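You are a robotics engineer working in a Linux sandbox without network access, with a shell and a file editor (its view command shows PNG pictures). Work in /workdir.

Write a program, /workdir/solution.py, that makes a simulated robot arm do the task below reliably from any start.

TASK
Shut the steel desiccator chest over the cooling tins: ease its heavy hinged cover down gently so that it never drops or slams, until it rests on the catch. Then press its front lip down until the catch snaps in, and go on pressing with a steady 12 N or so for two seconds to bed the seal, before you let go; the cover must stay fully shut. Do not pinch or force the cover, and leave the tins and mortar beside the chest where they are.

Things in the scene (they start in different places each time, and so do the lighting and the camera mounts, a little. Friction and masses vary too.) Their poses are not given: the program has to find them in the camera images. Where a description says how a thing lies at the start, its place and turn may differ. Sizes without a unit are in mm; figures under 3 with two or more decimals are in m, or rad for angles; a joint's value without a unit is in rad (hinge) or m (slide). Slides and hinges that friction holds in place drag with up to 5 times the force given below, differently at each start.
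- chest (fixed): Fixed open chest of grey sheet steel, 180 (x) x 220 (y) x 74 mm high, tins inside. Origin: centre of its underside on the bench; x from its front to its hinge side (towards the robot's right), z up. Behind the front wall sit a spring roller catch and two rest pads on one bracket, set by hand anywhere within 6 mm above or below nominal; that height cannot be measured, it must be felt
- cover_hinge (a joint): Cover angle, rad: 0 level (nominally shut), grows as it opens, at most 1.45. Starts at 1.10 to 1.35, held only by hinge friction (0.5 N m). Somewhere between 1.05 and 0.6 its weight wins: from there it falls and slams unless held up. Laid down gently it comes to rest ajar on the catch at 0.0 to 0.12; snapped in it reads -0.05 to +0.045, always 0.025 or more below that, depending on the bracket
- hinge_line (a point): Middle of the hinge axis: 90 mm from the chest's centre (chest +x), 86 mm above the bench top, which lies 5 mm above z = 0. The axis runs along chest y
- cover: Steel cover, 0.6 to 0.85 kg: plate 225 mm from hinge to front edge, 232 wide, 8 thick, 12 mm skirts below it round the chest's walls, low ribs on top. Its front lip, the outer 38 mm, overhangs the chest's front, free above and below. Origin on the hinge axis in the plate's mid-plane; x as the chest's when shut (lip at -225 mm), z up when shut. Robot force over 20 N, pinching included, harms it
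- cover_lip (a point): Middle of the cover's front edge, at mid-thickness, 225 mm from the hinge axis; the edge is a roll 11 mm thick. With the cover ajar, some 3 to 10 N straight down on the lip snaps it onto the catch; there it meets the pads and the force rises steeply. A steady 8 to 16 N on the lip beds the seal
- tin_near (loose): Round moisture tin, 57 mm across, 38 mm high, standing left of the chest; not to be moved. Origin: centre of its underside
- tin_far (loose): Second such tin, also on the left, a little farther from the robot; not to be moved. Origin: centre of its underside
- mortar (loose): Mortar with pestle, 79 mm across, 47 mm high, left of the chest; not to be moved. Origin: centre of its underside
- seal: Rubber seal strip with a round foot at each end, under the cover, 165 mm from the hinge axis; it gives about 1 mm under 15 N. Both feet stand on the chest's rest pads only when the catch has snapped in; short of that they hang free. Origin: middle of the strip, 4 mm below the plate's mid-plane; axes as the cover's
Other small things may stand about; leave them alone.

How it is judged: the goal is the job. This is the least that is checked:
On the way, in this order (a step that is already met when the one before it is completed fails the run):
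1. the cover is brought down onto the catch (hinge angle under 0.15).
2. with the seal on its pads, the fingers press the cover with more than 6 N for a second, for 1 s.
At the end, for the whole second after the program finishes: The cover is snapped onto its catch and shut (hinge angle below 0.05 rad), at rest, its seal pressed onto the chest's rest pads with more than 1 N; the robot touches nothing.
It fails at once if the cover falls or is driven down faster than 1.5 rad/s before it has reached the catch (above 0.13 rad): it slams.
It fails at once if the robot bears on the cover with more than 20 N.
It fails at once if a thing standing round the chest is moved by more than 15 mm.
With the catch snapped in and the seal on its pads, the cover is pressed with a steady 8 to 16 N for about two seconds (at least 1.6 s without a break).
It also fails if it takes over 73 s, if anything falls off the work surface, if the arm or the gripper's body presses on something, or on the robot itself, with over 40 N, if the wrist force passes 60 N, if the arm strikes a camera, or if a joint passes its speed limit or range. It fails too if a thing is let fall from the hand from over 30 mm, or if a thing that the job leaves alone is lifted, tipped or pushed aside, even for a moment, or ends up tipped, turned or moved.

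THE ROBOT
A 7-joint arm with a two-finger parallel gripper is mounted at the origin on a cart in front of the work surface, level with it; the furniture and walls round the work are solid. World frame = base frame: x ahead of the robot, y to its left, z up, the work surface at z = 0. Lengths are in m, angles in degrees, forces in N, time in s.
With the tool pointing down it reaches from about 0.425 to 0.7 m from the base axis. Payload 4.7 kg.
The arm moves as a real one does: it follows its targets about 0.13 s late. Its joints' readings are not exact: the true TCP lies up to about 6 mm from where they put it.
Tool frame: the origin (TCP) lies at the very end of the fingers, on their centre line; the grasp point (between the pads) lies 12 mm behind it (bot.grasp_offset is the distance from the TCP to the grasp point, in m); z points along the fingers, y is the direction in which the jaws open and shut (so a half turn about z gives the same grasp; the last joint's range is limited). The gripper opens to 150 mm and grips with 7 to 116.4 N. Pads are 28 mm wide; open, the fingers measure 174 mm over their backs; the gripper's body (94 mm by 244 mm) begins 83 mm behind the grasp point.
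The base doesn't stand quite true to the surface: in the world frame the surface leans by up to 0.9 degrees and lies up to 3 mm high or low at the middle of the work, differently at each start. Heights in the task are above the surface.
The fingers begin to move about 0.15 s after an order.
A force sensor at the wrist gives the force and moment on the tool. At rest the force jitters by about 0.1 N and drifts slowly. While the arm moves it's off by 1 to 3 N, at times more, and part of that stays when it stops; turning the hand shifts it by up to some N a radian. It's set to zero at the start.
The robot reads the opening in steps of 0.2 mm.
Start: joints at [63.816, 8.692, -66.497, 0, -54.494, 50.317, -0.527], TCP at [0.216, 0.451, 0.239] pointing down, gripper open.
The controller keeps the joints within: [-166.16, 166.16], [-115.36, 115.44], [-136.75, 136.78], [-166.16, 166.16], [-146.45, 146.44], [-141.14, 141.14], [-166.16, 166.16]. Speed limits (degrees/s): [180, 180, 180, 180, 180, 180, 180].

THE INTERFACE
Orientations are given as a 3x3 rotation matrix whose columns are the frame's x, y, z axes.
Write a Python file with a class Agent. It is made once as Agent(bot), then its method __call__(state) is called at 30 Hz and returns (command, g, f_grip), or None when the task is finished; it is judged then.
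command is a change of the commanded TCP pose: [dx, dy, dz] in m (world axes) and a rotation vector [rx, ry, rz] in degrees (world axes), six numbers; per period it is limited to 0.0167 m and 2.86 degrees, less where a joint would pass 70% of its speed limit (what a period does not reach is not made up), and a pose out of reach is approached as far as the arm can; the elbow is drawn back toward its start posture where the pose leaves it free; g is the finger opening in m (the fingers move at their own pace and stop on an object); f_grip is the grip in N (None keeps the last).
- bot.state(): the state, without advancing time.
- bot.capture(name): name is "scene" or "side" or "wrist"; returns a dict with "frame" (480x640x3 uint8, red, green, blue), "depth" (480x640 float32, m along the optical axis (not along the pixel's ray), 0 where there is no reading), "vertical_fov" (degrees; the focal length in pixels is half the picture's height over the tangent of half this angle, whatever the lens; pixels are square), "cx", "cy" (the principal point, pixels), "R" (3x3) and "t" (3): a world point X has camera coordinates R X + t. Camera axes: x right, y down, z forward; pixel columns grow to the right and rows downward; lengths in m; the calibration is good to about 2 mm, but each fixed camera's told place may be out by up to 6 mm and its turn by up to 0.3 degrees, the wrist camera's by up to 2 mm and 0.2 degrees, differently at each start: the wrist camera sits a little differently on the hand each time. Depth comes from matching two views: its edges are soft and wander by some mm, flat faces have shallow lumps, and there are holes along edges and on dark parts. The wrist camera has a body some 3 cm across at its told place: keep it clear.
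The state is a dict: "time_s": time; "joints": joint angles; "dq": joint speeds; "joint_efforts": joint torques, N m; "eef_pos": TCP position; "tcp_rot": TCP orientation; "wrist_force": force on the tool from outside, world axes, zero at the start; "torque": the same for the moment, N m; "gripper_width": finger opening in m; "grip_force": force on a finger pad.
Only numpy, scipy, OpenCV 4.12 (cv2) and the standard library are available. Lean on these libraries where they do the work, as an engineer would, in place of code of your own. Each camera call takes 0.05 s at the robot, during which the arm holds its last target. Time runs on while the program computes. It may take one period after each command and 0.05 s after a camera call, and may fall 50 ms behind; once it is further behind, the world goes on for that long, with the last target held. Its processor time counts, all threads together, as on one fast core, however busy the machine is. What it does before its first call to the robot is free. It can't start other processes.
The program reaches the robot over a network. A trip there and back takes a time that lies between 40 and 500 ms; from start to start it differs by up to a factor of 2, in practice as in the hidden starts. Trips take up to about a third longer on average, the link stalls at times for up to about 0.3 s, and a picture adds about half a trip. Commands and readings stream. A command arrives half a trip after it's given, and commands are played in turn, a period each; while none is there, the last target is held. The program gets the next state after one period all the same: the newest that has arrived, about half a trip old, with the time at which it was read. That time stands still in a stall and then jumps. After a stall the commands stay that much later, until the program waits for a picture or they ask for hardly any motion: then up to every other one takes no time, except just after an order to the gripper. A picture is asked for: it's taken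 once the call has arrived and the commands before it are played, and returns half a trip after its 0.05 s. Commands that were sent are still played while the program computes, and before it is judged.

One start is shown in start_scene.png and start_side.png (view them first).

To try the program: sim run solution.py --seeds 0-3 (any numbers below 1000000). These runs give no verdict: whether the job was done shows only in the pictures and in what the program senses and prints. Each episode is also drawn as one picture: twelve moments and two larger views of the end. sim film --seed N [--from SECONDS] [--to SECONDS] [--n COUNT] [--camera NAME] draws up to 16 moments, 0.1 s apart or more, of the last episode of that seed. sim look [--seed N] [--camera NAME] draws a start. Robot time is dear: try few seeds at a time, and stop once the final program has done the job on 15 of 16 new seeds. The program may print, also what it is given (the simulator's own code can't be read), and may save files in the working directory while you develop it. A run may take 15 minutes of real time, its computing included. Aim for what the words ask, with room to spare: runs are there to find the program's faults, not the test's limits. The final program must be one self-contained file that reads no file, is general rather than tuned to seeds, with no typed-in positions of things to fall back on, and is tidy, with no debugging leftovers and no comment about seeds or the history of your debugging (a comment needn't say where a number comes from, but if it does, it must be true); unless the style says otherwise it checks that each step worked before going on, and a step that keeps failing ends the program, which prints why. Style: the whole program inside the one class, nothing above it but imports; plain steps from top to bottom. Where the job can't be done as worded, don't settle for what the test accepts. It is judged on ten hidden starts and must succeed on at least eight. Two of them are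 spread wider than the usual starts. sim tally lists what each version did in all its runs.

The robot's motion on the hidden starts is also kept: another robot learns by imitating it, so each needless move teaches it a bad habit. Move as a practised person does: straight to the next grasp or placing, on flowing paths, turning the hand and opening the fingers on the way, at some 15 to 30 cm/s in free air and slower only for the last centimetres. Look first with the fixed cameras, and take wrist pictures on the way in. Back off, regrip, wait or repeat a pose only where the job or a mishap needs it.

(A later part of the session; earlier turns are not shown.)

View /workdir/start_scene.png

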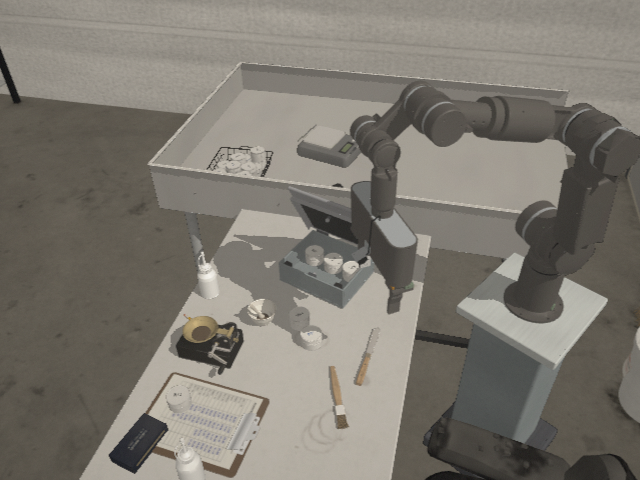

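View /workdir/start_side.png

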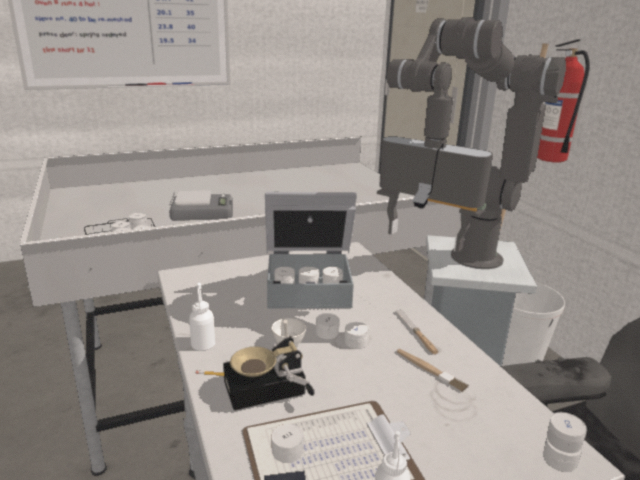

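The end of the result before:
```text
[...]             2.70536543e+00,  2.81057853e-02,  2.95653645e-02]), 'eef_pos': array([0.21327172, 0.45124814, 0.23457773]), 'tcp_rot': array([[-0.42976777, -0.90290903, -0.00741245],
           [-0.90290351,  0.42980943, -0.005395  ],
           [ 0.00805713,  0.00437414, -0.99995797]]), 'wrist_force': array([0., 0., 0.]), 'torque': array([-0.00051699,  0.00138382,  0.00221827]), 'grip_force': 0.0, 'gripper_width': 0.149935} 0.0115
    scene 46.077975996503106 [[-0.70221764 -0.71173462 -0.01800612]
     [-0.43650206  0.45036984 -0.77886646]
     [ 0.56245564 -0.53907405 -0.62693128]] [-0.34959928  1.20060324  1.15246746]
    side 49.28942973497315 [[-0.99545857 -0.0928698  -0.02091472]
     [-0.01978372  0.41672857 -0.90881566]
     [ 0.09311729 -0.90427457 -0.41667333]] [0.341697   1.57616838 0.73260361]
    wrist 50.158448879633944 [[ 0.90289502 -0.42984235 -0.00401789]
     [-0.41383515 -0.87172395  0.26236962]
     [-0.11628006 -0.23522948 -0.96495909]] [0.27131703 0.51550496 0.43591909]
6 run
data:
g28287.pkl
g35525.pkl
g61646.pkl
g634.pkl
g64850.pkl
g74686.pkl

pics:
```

```bash
cd /workdir; cat > viz.py <<'E'
import numpy as np,cv2,pickle,glob
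def cloud(c):
    d=c['depth'];f=240/np.tan(np.radians(c['vertical_fov'])/2)
    v,u=np.nonzero(d>0);z=d[v,u]
    P=np.c_[(u-c['cx'])*z/f,(v-c['cy'])*z/f,z]
    return (P-c['t'])@c['R'],c['frame'][v,u]
def plot(P,C,a,b,ra,rb,s=1000):
    im=np.full((int((rb[1]-rb[0])*s),int((ra[1]-ra[0])*s),3),255,np.uint8)
    for x in np.arange(np.ceil(ra[0]*10)/10,ra[1],.1):
        cv2.line(im,(int((x-ra[0])*s),0),(int((x-ra[0])*s),9999),(220,220,220));cv2.putText(im,'%.1f'%x,(int((x-ra[0])*s),12),0,.4,(0,0,0))
    for y in np.arange(np.ceil(rb[0]*10)/10,rb[1],.1):
        cv2.line(im,(0,int((rb[1]-y)*s)),(9999,int((rb[1]-y)*s)),(220,220,220));cv2.putText(im,'%.1f'%y,(0,int((rb[1]-y)*s)),0,.4,(0,0,0))
    u=((P[:,a]-ra[0])*s).astype(int);v=((rb[1]-P[:,b])*s).astype(int)
    m=(u>=0)&(v>=0)&(u<im.shape[1]-1)&(v<im.shape[0]-1)
    for i in(0,1):
      for j in (0,1): im[v[m]+i,u[m]+j]=C[m]
    return im
if __name__=='__main__':
  fs=['64850','35525','634','61646','74686','28287']
  rows=[];crops=[]
  for k in fs:
    d=pickle.load(open('data/g%s.pkl'%k,'rb'))
    crops.append(np.vstack([cv2.resize(d[n]['frame'][150:370,200:420,::-1],None,fx=1.5,fy=1.5) for n in('scene','side')]))
    A,_=cloud(d['scene']);B,_=cloud(d['side'])
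    P=np.r_[A,B];C=np.r_[np.tile([0,0,255],(len(A),1)),np.tile([255,0,0],(len(B),1))]
    m=(P[:,2]>.02)&(P[:,2]<.4)&(P[:,0]>.2)&(P[:,0]<.9)
    rows.append(np.hstack([plot(P[m],C[m],0,1,(.2,.9),(-.5,.3),700),plot(P[m],C[m],1,2,(-.5,.3),(-.2,.6),700)]))
  cv2.imwrite('a.png',np.hstack(crops));cv2.imwrite('b.png',np.vstack(rows[:2]))
E
python3 viz.py
```

View /workdir/a.png

View /workdir/b.png

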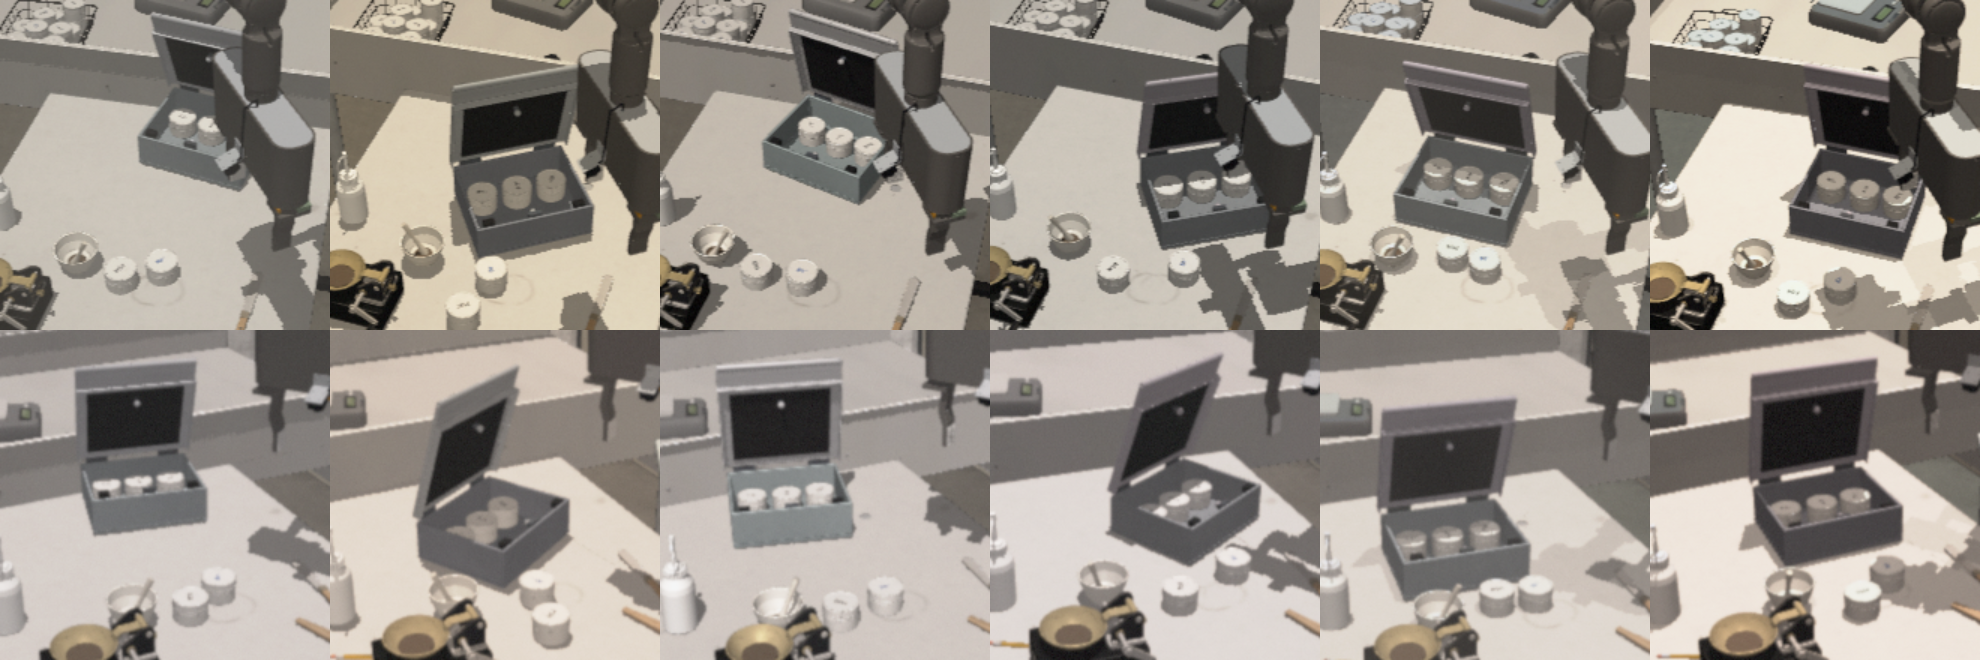

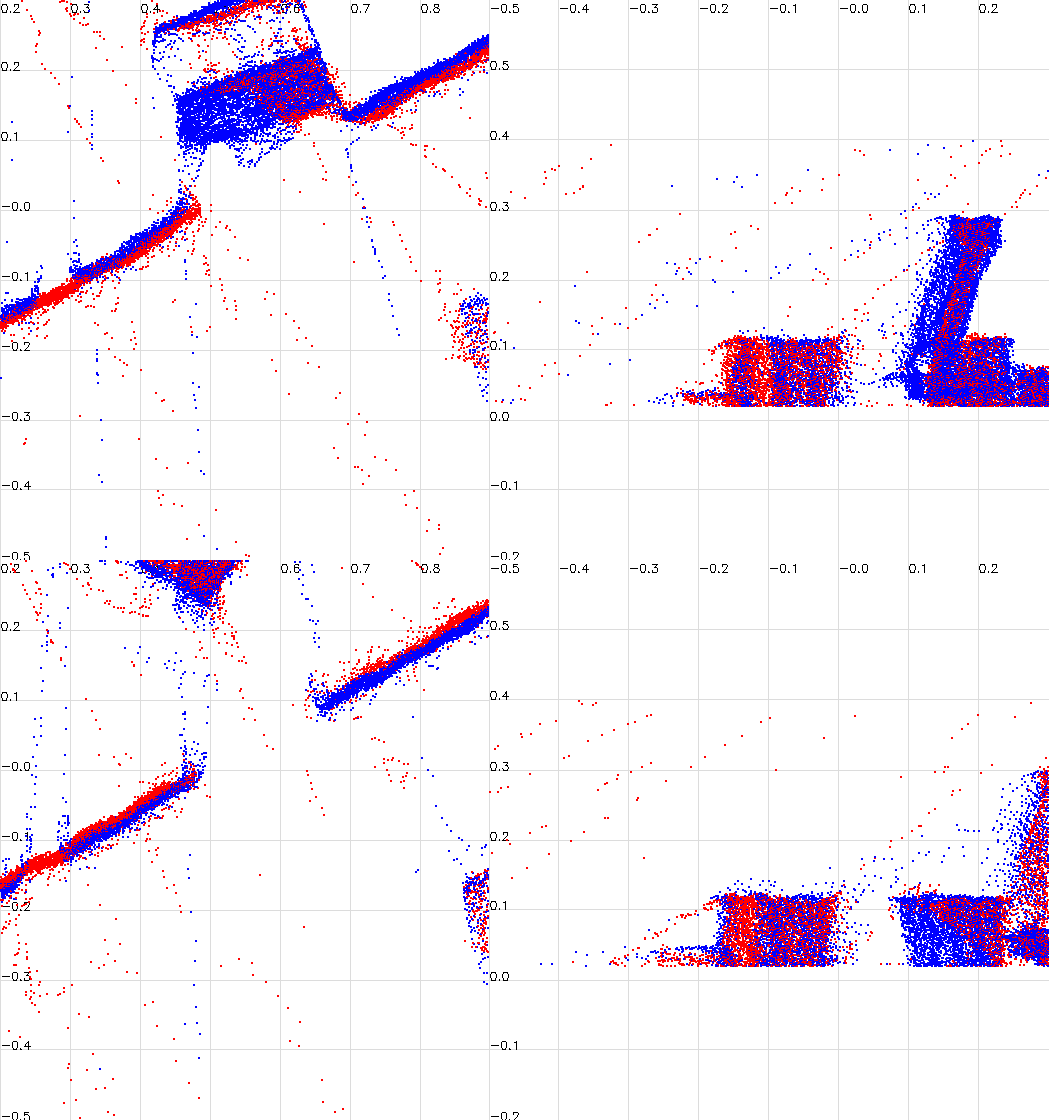

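```bash
cd /workdir; cat > v2.py <<'E'
from viz import *
fs=['64850','35525','634','61646','74686','28287']
rows=[]
for k in fs:
    d=pickle.load(open('data/g%s.pkl'%k,'rb'))
    A,_=cloud(d['scene']);B,_=cloud(d['side'])
    P=np.r_[A,B];P=P[(P[:,2]>.018)&(P[:,2]<.4)];P=P[np.argsort(P[:,2])]
    C=cv2.applyColorMap((P[:,2]/.4*255).astype(np.uint8)[:,None],cv2.COLORMAP_JET)[:,0]
    rows.append(plot(P,C,0,1,(0,.9),(-.1,.8),700))
cv2.imwrite('b.png',np.vstack([np.hstack(rows[:3]),np.hstack(rows[3:])]))
d=pickle.load(open('data/g634.pkl','rb'))
cv2.imwrite('a.png',np.hstack([d['wrist']['frame'][:,:,::-1],cv2.resize(d['side']['frame'][80:240,350:520,::-1],None,fx=3,fy=3,interpolation=cv2.INTER_CUBIC)]))
E
python3 v2.py
```

View /workdir/b.png

View /workdir/a.png

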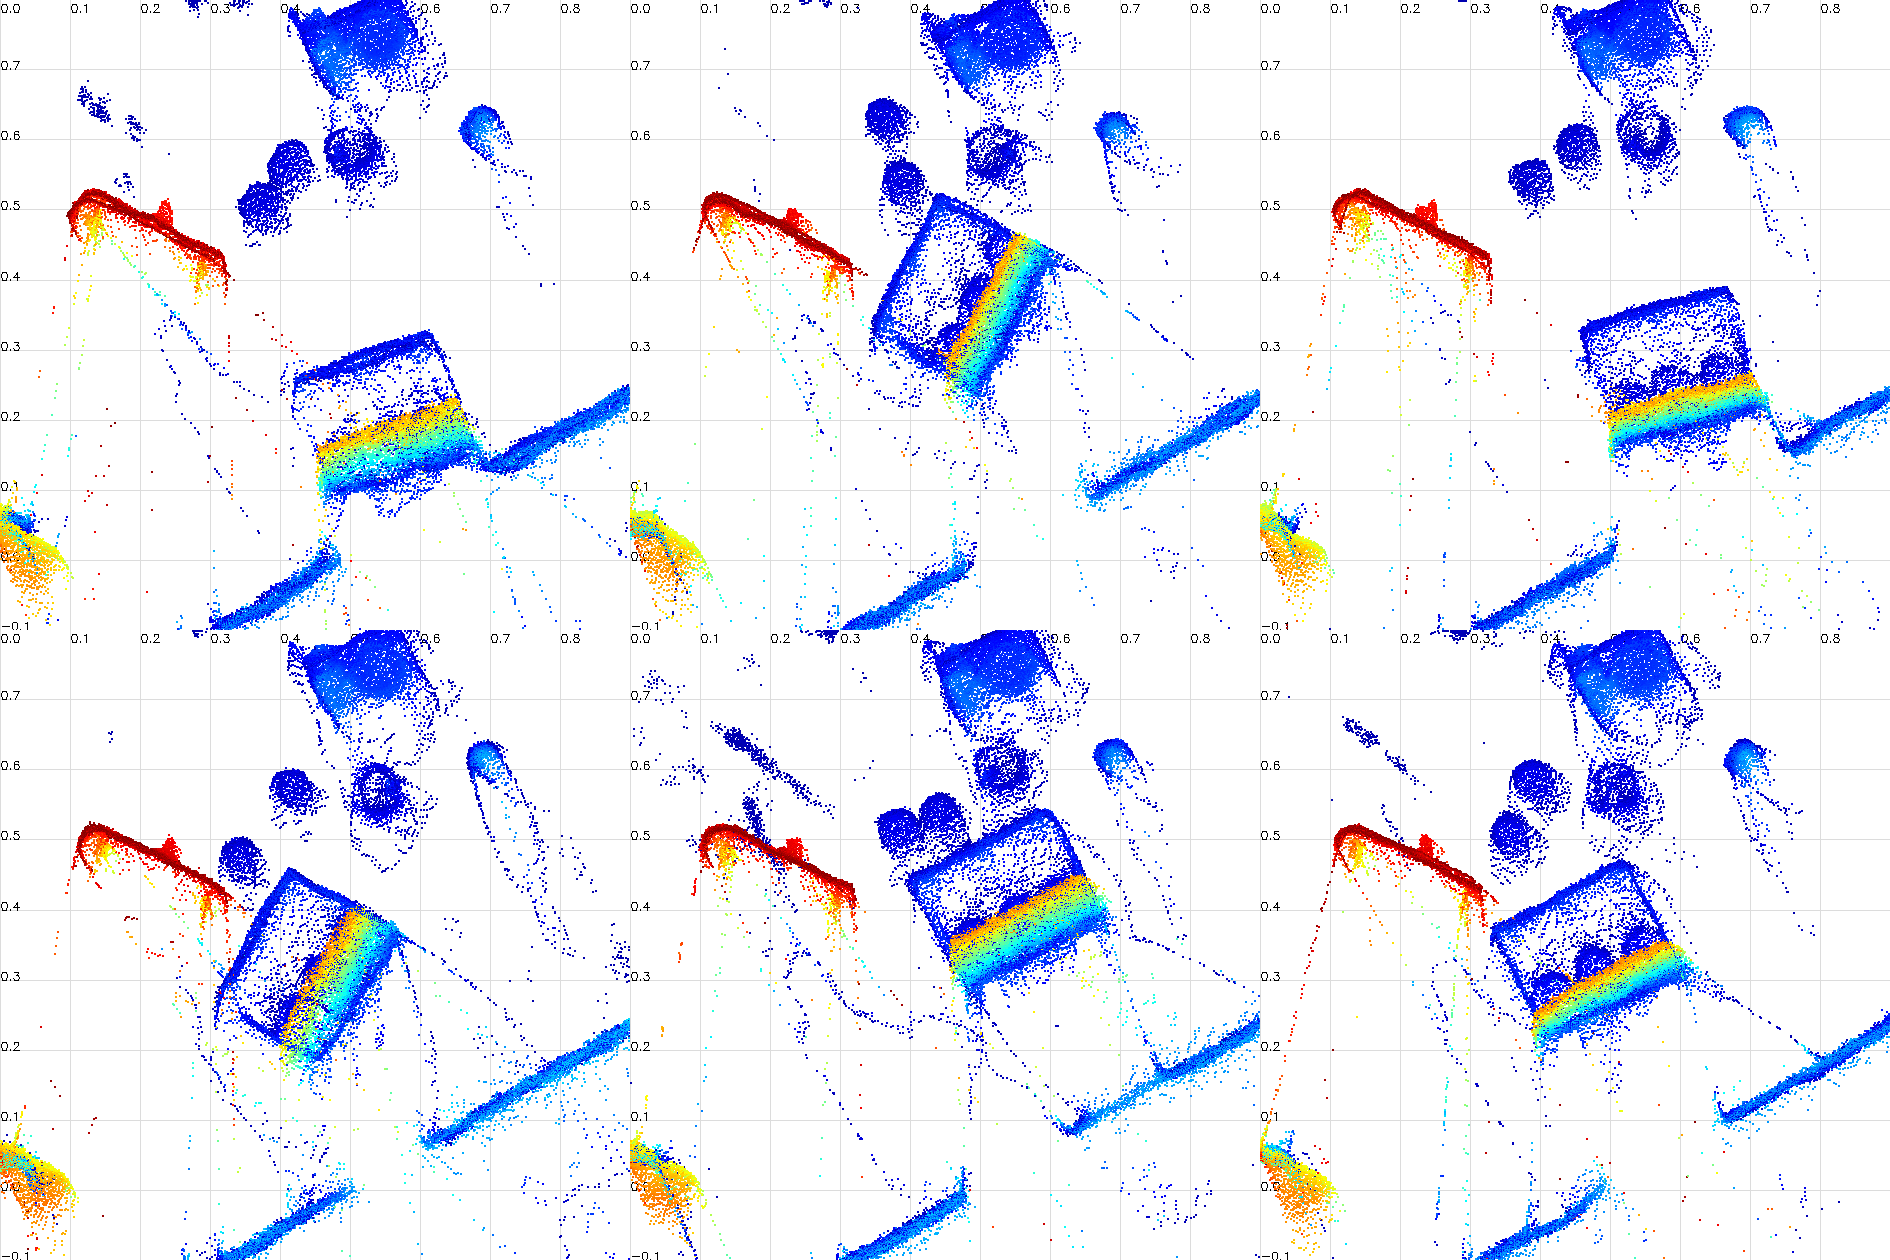

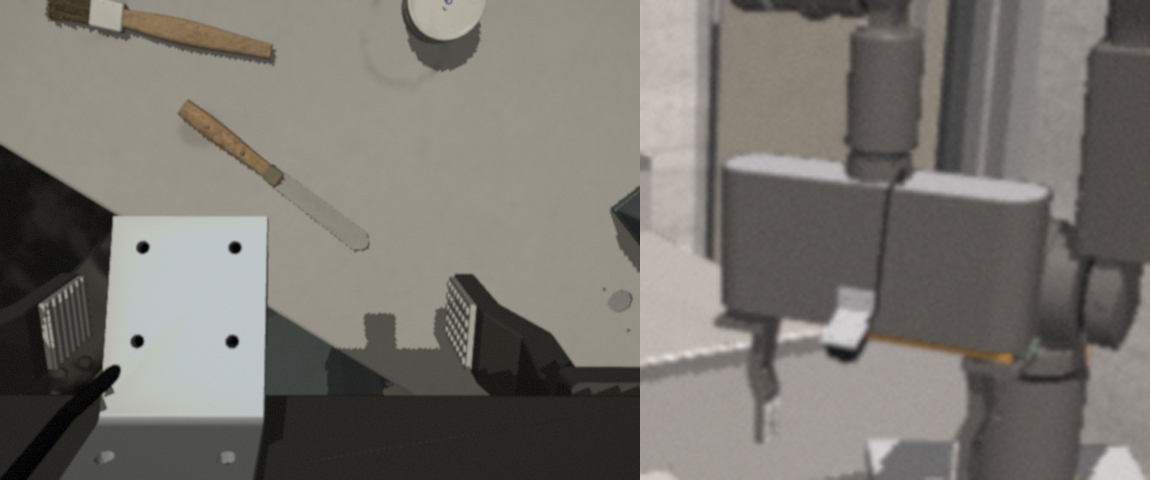

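```bash
cd /workdir; cat > coarse.py <<'E'
import numpy as np,cv2
from scipy import ndimage
def coarse(P,st):
    hand=(P-st['eef_pos'])@st['tcp_rot']; r=np.hypot(P[:,0],P[:,1])
    Q=P[(P[:,2]>.15)&(P[:,2]<.33)&(r>.3)&(r<1.)&~((abs(hand[:,0])<.07)&(abs(hand[:,1])<.14))]
    ij=((Q[:,:2]+1)/.01).astype(int);g=np.zeros((200,200));np.add.at(g,tuple(ij.T),1)
    lab,n=ndimage.label(g>=5,np.ones((3,3)));l=lab[tuple(ij.T)]
    Q=Q[l==1+np.argmax(np.bincount(l)[1:])]
    K=Q
    for tol in(.02,.012,.008):
        c=K.mean(0);nn=np.linalg.svd(K-c,full_matrices=False)[2][2];K=Q[abs((Q-c)@nn)<tol]
    nn*=np.sign(nn[2]);th=np.arccos(nn[2]);yaw=np.arctan2(nn[1],nn[0])
    ex=np.array([np.cos(yaw),np.sin(yaw),0]);ey=np.cross([0,0,1],ex)
    u=-ex*np.cos(th)+np.array([0,0,np.sin(th)])
    lo,hi=np.percentile((K-c)@ey,[1,99])
    h=c+ey*(lo+hi)/2+nn*.004;h=h-u*(h[2]-.091)/u[2]
    return h,yaw,th,hi-lo,len(K)
E
cat > v3.py <<'E'
from viz import *
from coarse import *
fs=['64850','35525','634','61646','74686','28287']
rows=[]
for k in fs:
    d=pickle.load(open('data/g%s.pkl'%k,'rb'))
    A,_=cloud(d['scene']);B,_=cloud(d['side'])
    for X in (A,B,np.r_[A,B]): h,yaw,th,w,n=coarse(X,d['st']);print(h.round(4),np.degrees(yaw).round(1),th.round(3),w.round(3),n)
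    R=cv2.Rodrigues(np.array([0,0,yaw]))[0]
    P=(np.r_[A,B]-h*[1,1,0])@R;C=np.r_[np.tile([0,0,255],(len(A),1)),np.tile([255,0,0],(len(B),1))]
    m=(abs(P[:,1])<.09)|((P[:,0]<-.22)&(abs(P[:,1]-.05)<.2)&(P[:,2]<.2))
    rows.append(plot(P[m],C[m],0,2,(-.55,.05),(-.02,.33),1600))
cv2.imwrite('b.png',np.vstack([np.hstack(rows[i:i+2]) for i in(0,2,4)]))
E
python3 v3.py
```

View /workdir/b.png

```text
[0.5951 0.1267 0.091 ] -73.4 1.23 0.171 1003
[-0.5587 -0.6496  0.091 ] -137.0 1.559 0.277 731
[-0.5587 -0.6496  0.091 ] -137.0 1.559 0.277 731
[0.5466 0.3461 0.091 ] -28.5 1.324 0.216 2449
[-0.6094 -0.6534  0.091 ] -144.3 1.393 0.37 1790
[0.5453 0.3427 0.091 ] -27.8 1.326 0.225 4731
[0.617  0.1981 0.091 ] -76.3 1.388 0.203 1517
[-0.5606 -0.6311  0.091 ] -136.4 1.568 0.312 942
[0.6124 0.1922 0.091 ] -75.2 1.355 0.211 4695
[0.5361 0.3158 0.091 ] -30.6 1.26 0.12 1327
[-0.5162 -0.6431  0.091 ] 60.7 1.397 0.261 388
[-0.5162 -0.6431  0.091 ] 60.7 1.397 0.261 388
[0.582  0.3401 0.091 ] -62.0 1.245 0.222 2247
[-0.6003 -0.7174  0.091 ] -129.3 1.036 0.3 486
[0.5812 0.3396 0.091 ] -62.2 1.246 0.22 5984
[0.5445 0.2832 0.091 ] -62.6 1.347 0.146 1768
[-0.5905 -0.6509  0.091 ] -143.2 1.496 0.343 1304
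[0.5077 0.2642 0.091 ] -62.2 1.35 0.219 5161
```

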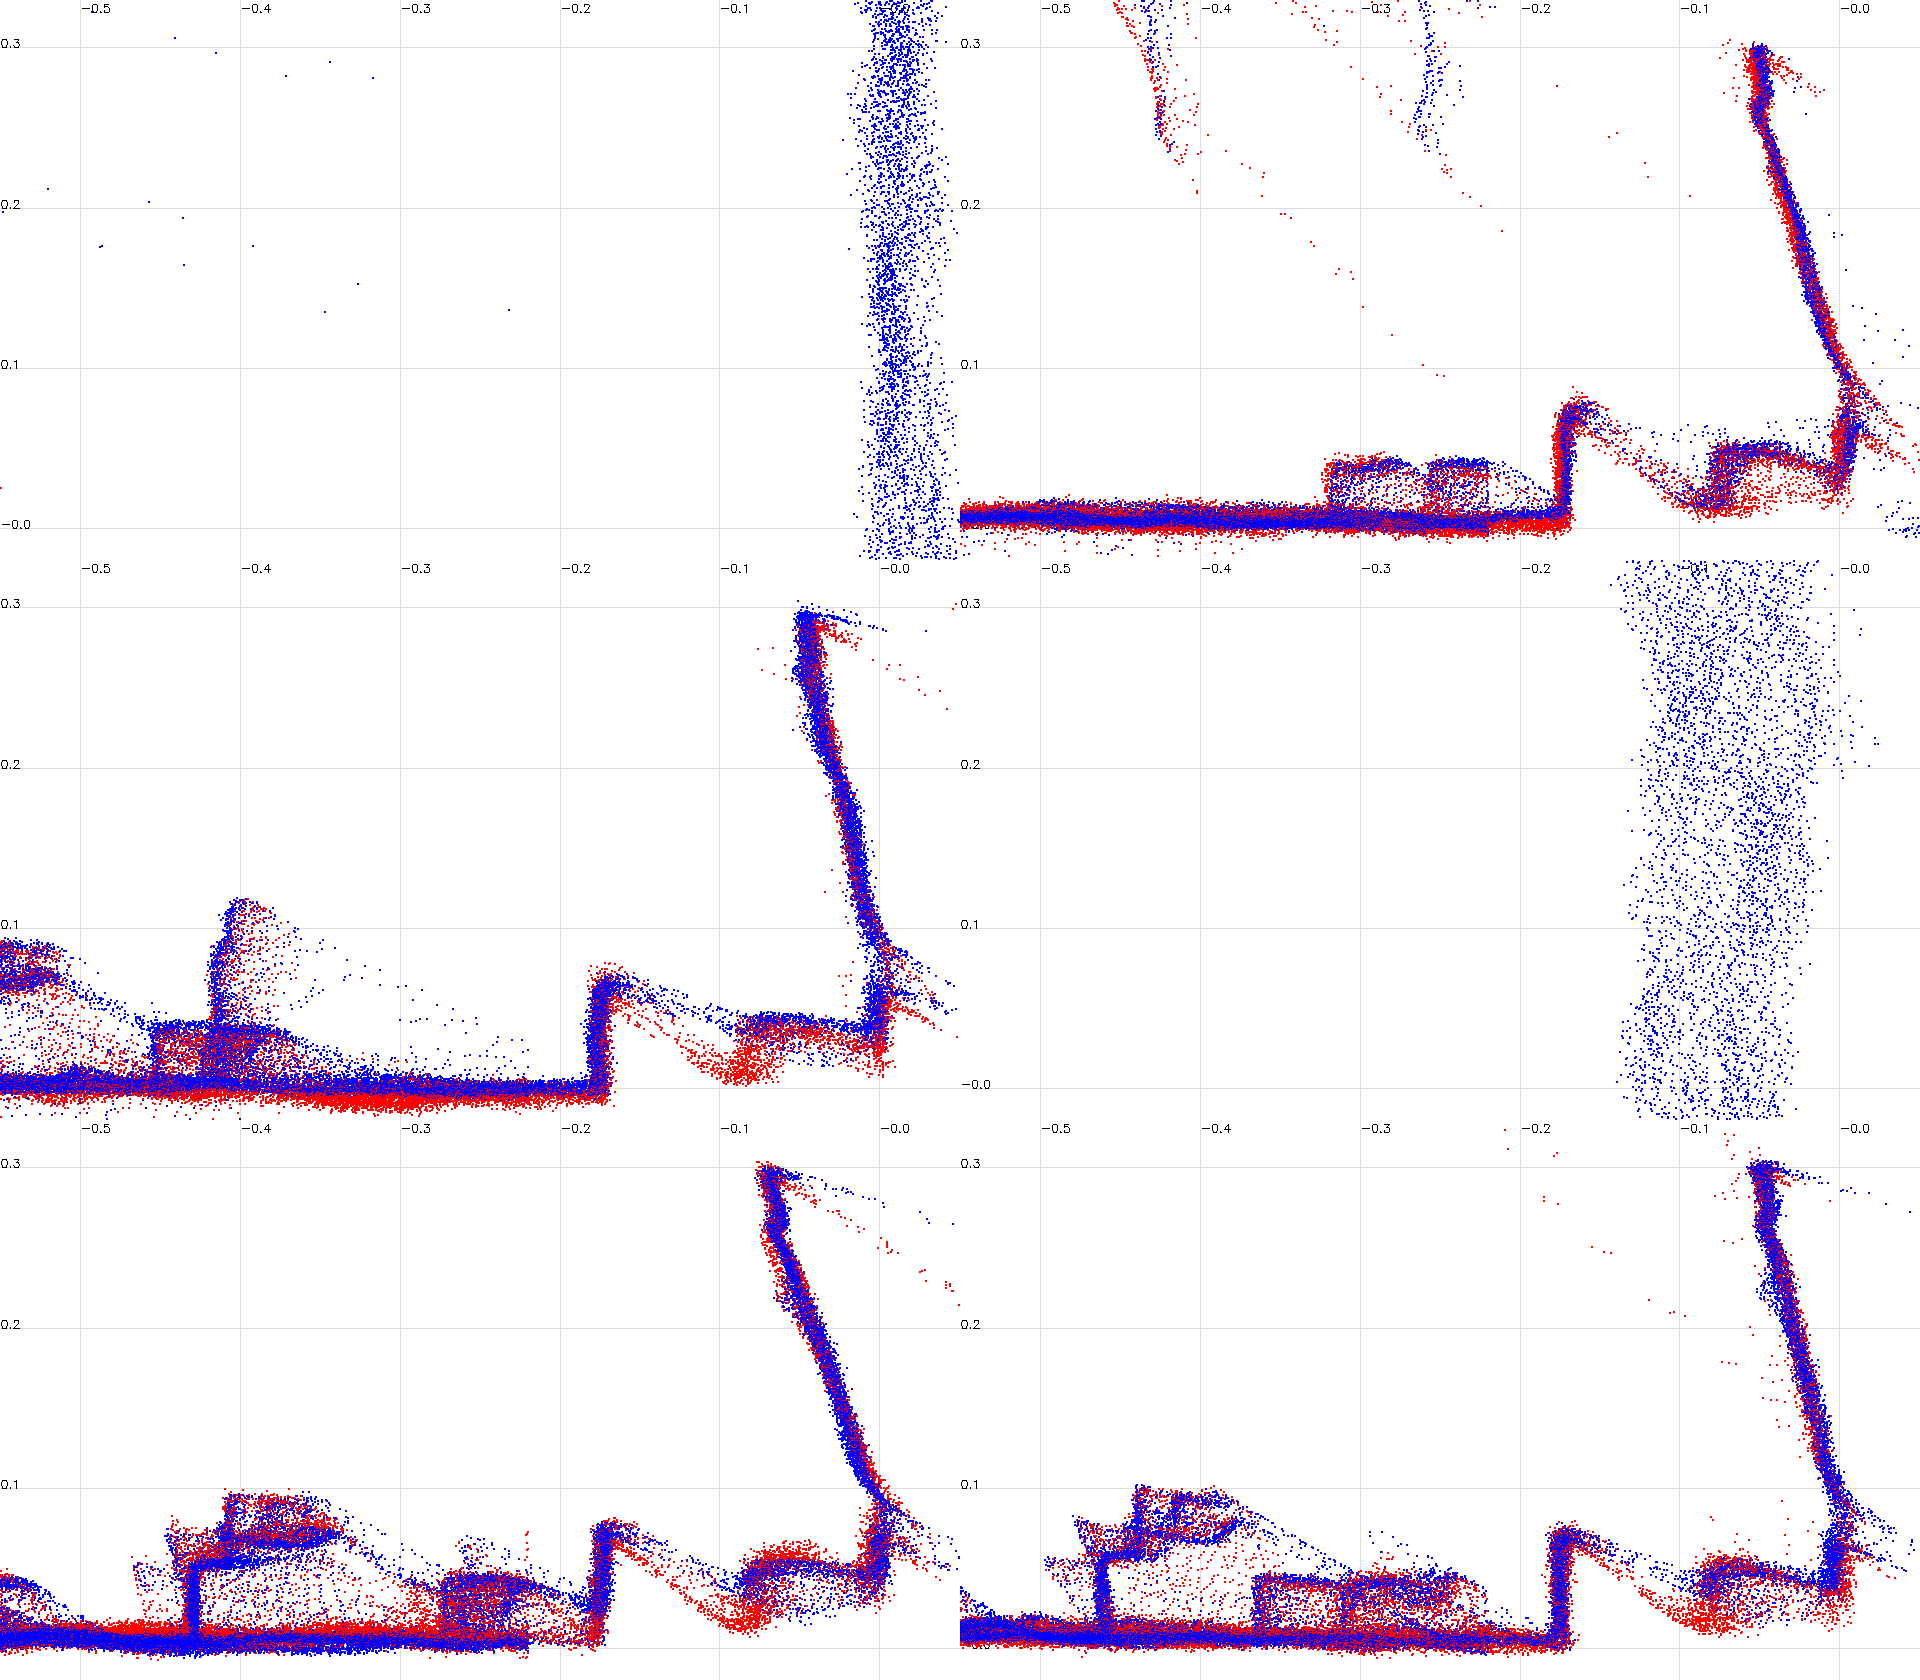

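```bash
cd /workdir; sed -i 's/(r>.3)&/(r>.3)\&(P[:,0]>.1)\&/' coarse.py; (sed -n 1,6p viz.py; cat coarse.py; cat <<'E'
from scipy.spatial.transform import Rotation as Ro
class Agent:
    def __init__(s,bot): s.bot=bot; s.g=s.run(); s.log=[]
    def __call__(s,st):
        s.st=st; s.log.append(st); return next(s.g,None)
    def go(s,p,R,g,T):
        n=int(T*30);dp=p-s.p;dr=Ro.from_matrix(R@s.R.T).as_rotvec(degrees=True)
        for w in np.diff(.5-.5*np.cos(np.linspace(0,np.pi,n+1))): yield np.r_[dp*w,dr*w],g,7
        s.p,s.R=p,R
        for i in range(10): yield np.zeros(6),g,7
        d={n:s.bot.capture(n) for n in('wrist','side','scene')};d['st']=s.bot.state();s.caps.append(d)
        print((d['st']['eef_pos']-p).round(4),d['st']['joints'].round(),d['st']['wrist_force'].round(1))
    def run(s):
        s.caps=[];s.p=s.st['eef_pos'];s.R=s.st['tcp_rot']
        P=np.vstack([cloud(s.bot.capture(n))[0] for n in('scene','side')])
        h,yaw,th,_,_=coarse(P,s.st);print(h,yaw,th)
        ex=np.array([np.cos(yaw),np.sin(yaw),0]);ez=np.array([0,0,1.]);ey=np.cross(ez,ex)
        def R(f):
            f=np.radians(f);z=ex*np.cos(f)-ez*np.sin(f);return np.c_[-ey,np.cross(z,-ey),z]
        u=lambda t:-ex*np.cos(t)+ez*np.sin(t)
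        lip=h+.225*u(th)
        yield from s.go(lip-.07*ex+.03*ez,R(65),.06,2.5)
        yield from s.go(lip+.03*u(th),R(60),.05,1)
        yield from s.go(h+.29*u(.8),R(50),.1,1.5)
        yield from s.go(h+.26*u(.3),R(55),.15,1.5)
        yield from s.go(h+.26*u(.3),R(85),.02,1.5)
        pickle.dump((s.caps,s.log,(h,yaw,th)),open('data/e%d.pkl'%(h[1]*1000),'wb'))
E
) > explore.py; sim run explore.py --seeds 3-4; ls data pics
```

```text
seed 3: ran (13.48 s, 0.06 s of it while the program computed)
  peaks (forces smoothed over 0.04 s; joint_speed as a share of its limit): {'wrist_N': 1.52, 'joint_speed': 0.16}
  printed:
    [0.50992858 0.27016971 0.091     ] -0.5315296181422402 1.240803418054283
    [-0.0002  0.0013  0.004 ] [ 63.   8. -60. -27. -55.  56.  -6.] [ 0.2 -0.3 -0.1]
    [-0.0001  0.0014  0.004 ] [ 60.   8. -63. -32. -54.  52.  -9.] [ 0.1  0.1 -0.1]
    [ 0.0026 -0.0012  0.004 ] [ 81.  11. -70. -40. -57.  54.  10.] [-0.1 -0.5 -0.2]
    [-0.0001  0.0017  0.004 ] [ 82.  13. -81. -33. -54.  45.  21.] [ 0.1 -0.3  0. ]
    [-0.0002  0.0016  0.0039] [ 58.   7. -78.  -5. -53.  42.  -3.] [ 0.2 -0.2 -0.3]
seed 4: ran (13.51 s)
  peaks (forces smoothed over 0.04 s; joint_speed as a share of its limit): {'wrist_N': 2.46, 'joint_speed': 0.65}
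  printed:
    [0.58124301 0.33955297 0.091     ] -1.085328110751585 1.2459842554492764
    [-0.0116 -0.0105 -0.0079] [ 54.  60.  -0. -28.   1. 126.   9.] [ 0.1  0.9 -0.3]
    [-0.0108 -0.013  -0.0075] [ 53.  48. -18. -32. -19. 102.   8.] [-0.3  1.1 -0.5]
    [-0.0199 -0.0298 -0.0163] [ 63.  67.  -1. -43.   1. 127.  12.] [ 0.1  0.8 -0.7]
    [-0.0204 -0.0298 -0.017 ] [ 66.  61. -21. -32. -21.  94.  27.] [-0.   0.9 -0.3]
    [-0.0217 -0.0306 -0.0177] [ 53.  38. -44.  -5. -33.  64.  24.] [-0.3  0.9  0.1]
seed 3 drawn, picture: /workdir/pics/film_8_3.png
seed 4 drawn, picture: /workdir/pics/film_8_4.png
2 run
data:
e270.pkl
e339.pkl
g28287.pkl
g35525.pkl
g61646.pkl
g634.pkl
g64850.pkl
g74686.pkl

pics:
film_8_3.png
film_8_4.png
```

View /workdir/pics/film_8_4.png

```bash
cd /workdir; cat > kin.py <<'E'
import numpy as np,pickle,cv2
from scipy.spatial.transform import Rotation as Ro
from scipy.optimize import least_squares
L=[];ims=[]
for k in(270,339):
    c,l,_=pickle.load(open('data/e%d.pkl'%k,'rb'));L+=l[::3]
    ims.append(np.hstack([x['wrist']['frame'][:,:,::-1] for x in c[:3]]))
cv2.imwrite('a.png',np.vstack(ims))
q=np.radians([s['joints'] for s in L]);p=np.array([s['eef_pos'] for s in L]);R=Ro.from_matrix([s['tcp_rot'] for s in L])
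def rot(x,q):
    W=x[:21].reshape(7,3);W=W/np.linalg.norm(W,axis=1)[:,None];r=Ro.identity(len(q));out=[]
    for i in range(7): r=r*Ro.from_rotvec(q[:,i:i+1]*W[i]);out.append(r)
    return out,W
best=None;rng=np.random.default_rng(0)
for t in range(12):
    s=least_squares(lambda x:(rot(x,q)[0][-1]*Ro.from_rotvec(x[21:])*R.inv()).as_rotvec().ravel(),rng.normal(size=24),max_nfev=60)
    if best is None or s.cost<best.cost:best=s
    if s.cost<1e-8:break
o,W=rot(best.x,q);print(best.cost,W.round(3),Ro.from_rotvec(best.x[21:]).as_matrix().round(3))
A=np.concatenate([np.tile(np.eye(3),(len(q),1,1))]+[r.as_matrix() for r in o],2).reshape(-1,24)
x=np.linalg.lstsq(A,p.ravel(),rcond=1e-6)[0];print(x.reshape(8,3).round(4),abs(A@x-p.ravel()).max())
pickle.dump((W,x.reshape(8,3),Ro.from_rotvec(best.x[21:]).as_matrix()),open('data/kin.pkl','wb'))
E
python3 kin.py
```

View /workdir/a.png

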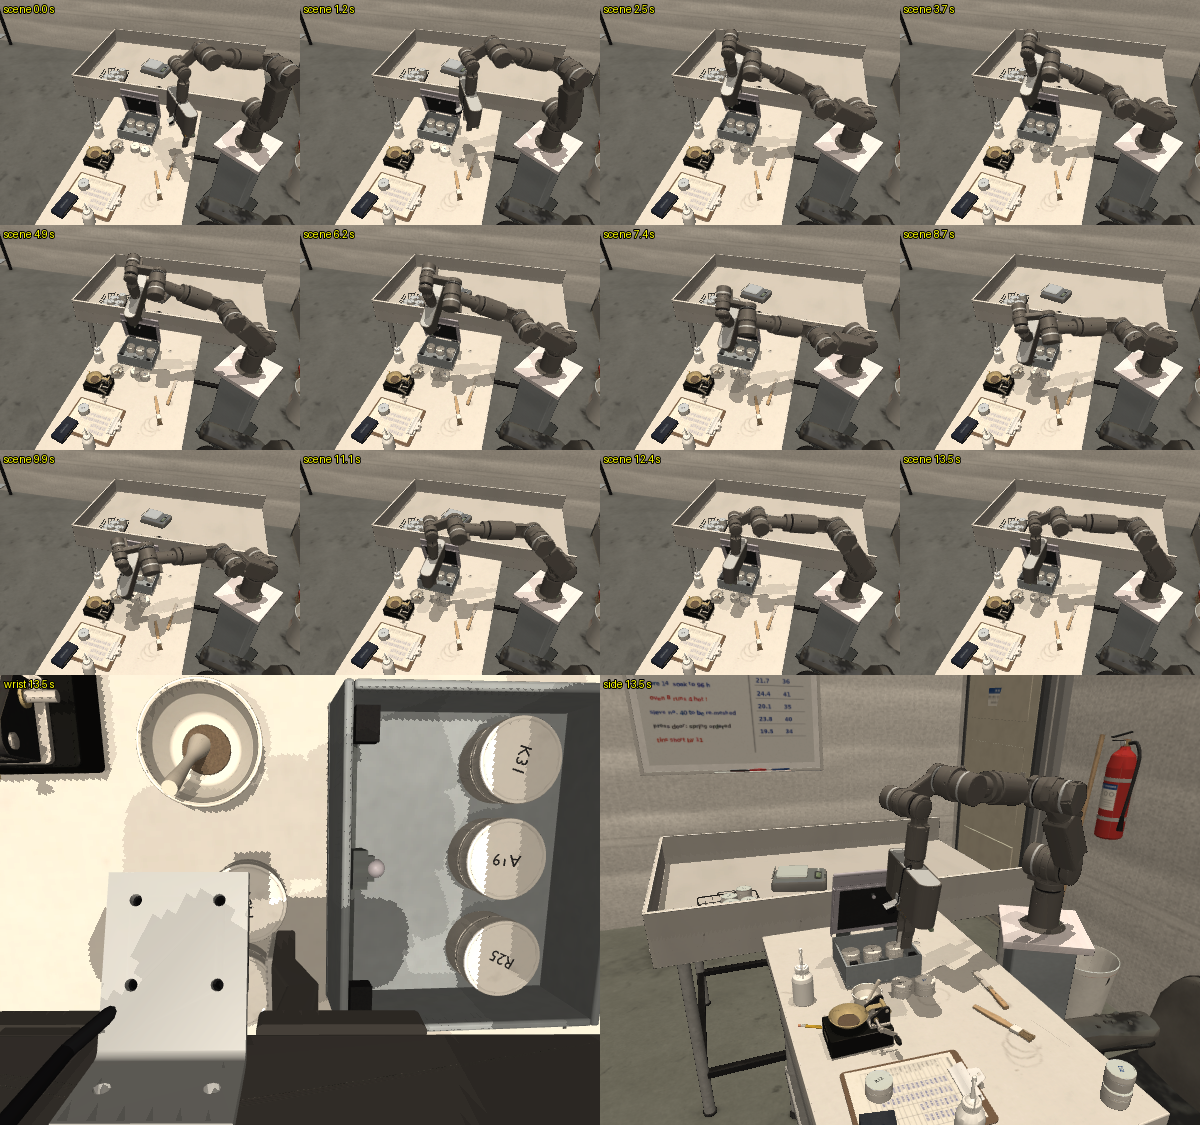

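```text
1.781404838029561e-23 [[-0. -0.  1.]
 [-0.  1. -0.]
 [-0. -1. -0.]
 [ 0. -0.  1.]
 [-0. -1. -0.]
 [ 0.  1.  0.]
 [-0. -0.  1.]] [[ 1.  0. -0.]
 [-0.  1.  0.]
 [ 0. -0.  1.]]
[[ 0.     -0.      0.1205]
 [-0.      0.0034  0.1205]
 [ 0.      0.0034  0.3416]
 [-0.      0.0034  0.1862]
 [ 0.     -0.0018  0.1862]
 [ 0.     -0.0018  0.1148]
 [-0.     -0.0018  0.181 ]
 [ 0.     -0.      0.181 ]] 1.8318679906315083e-14
```

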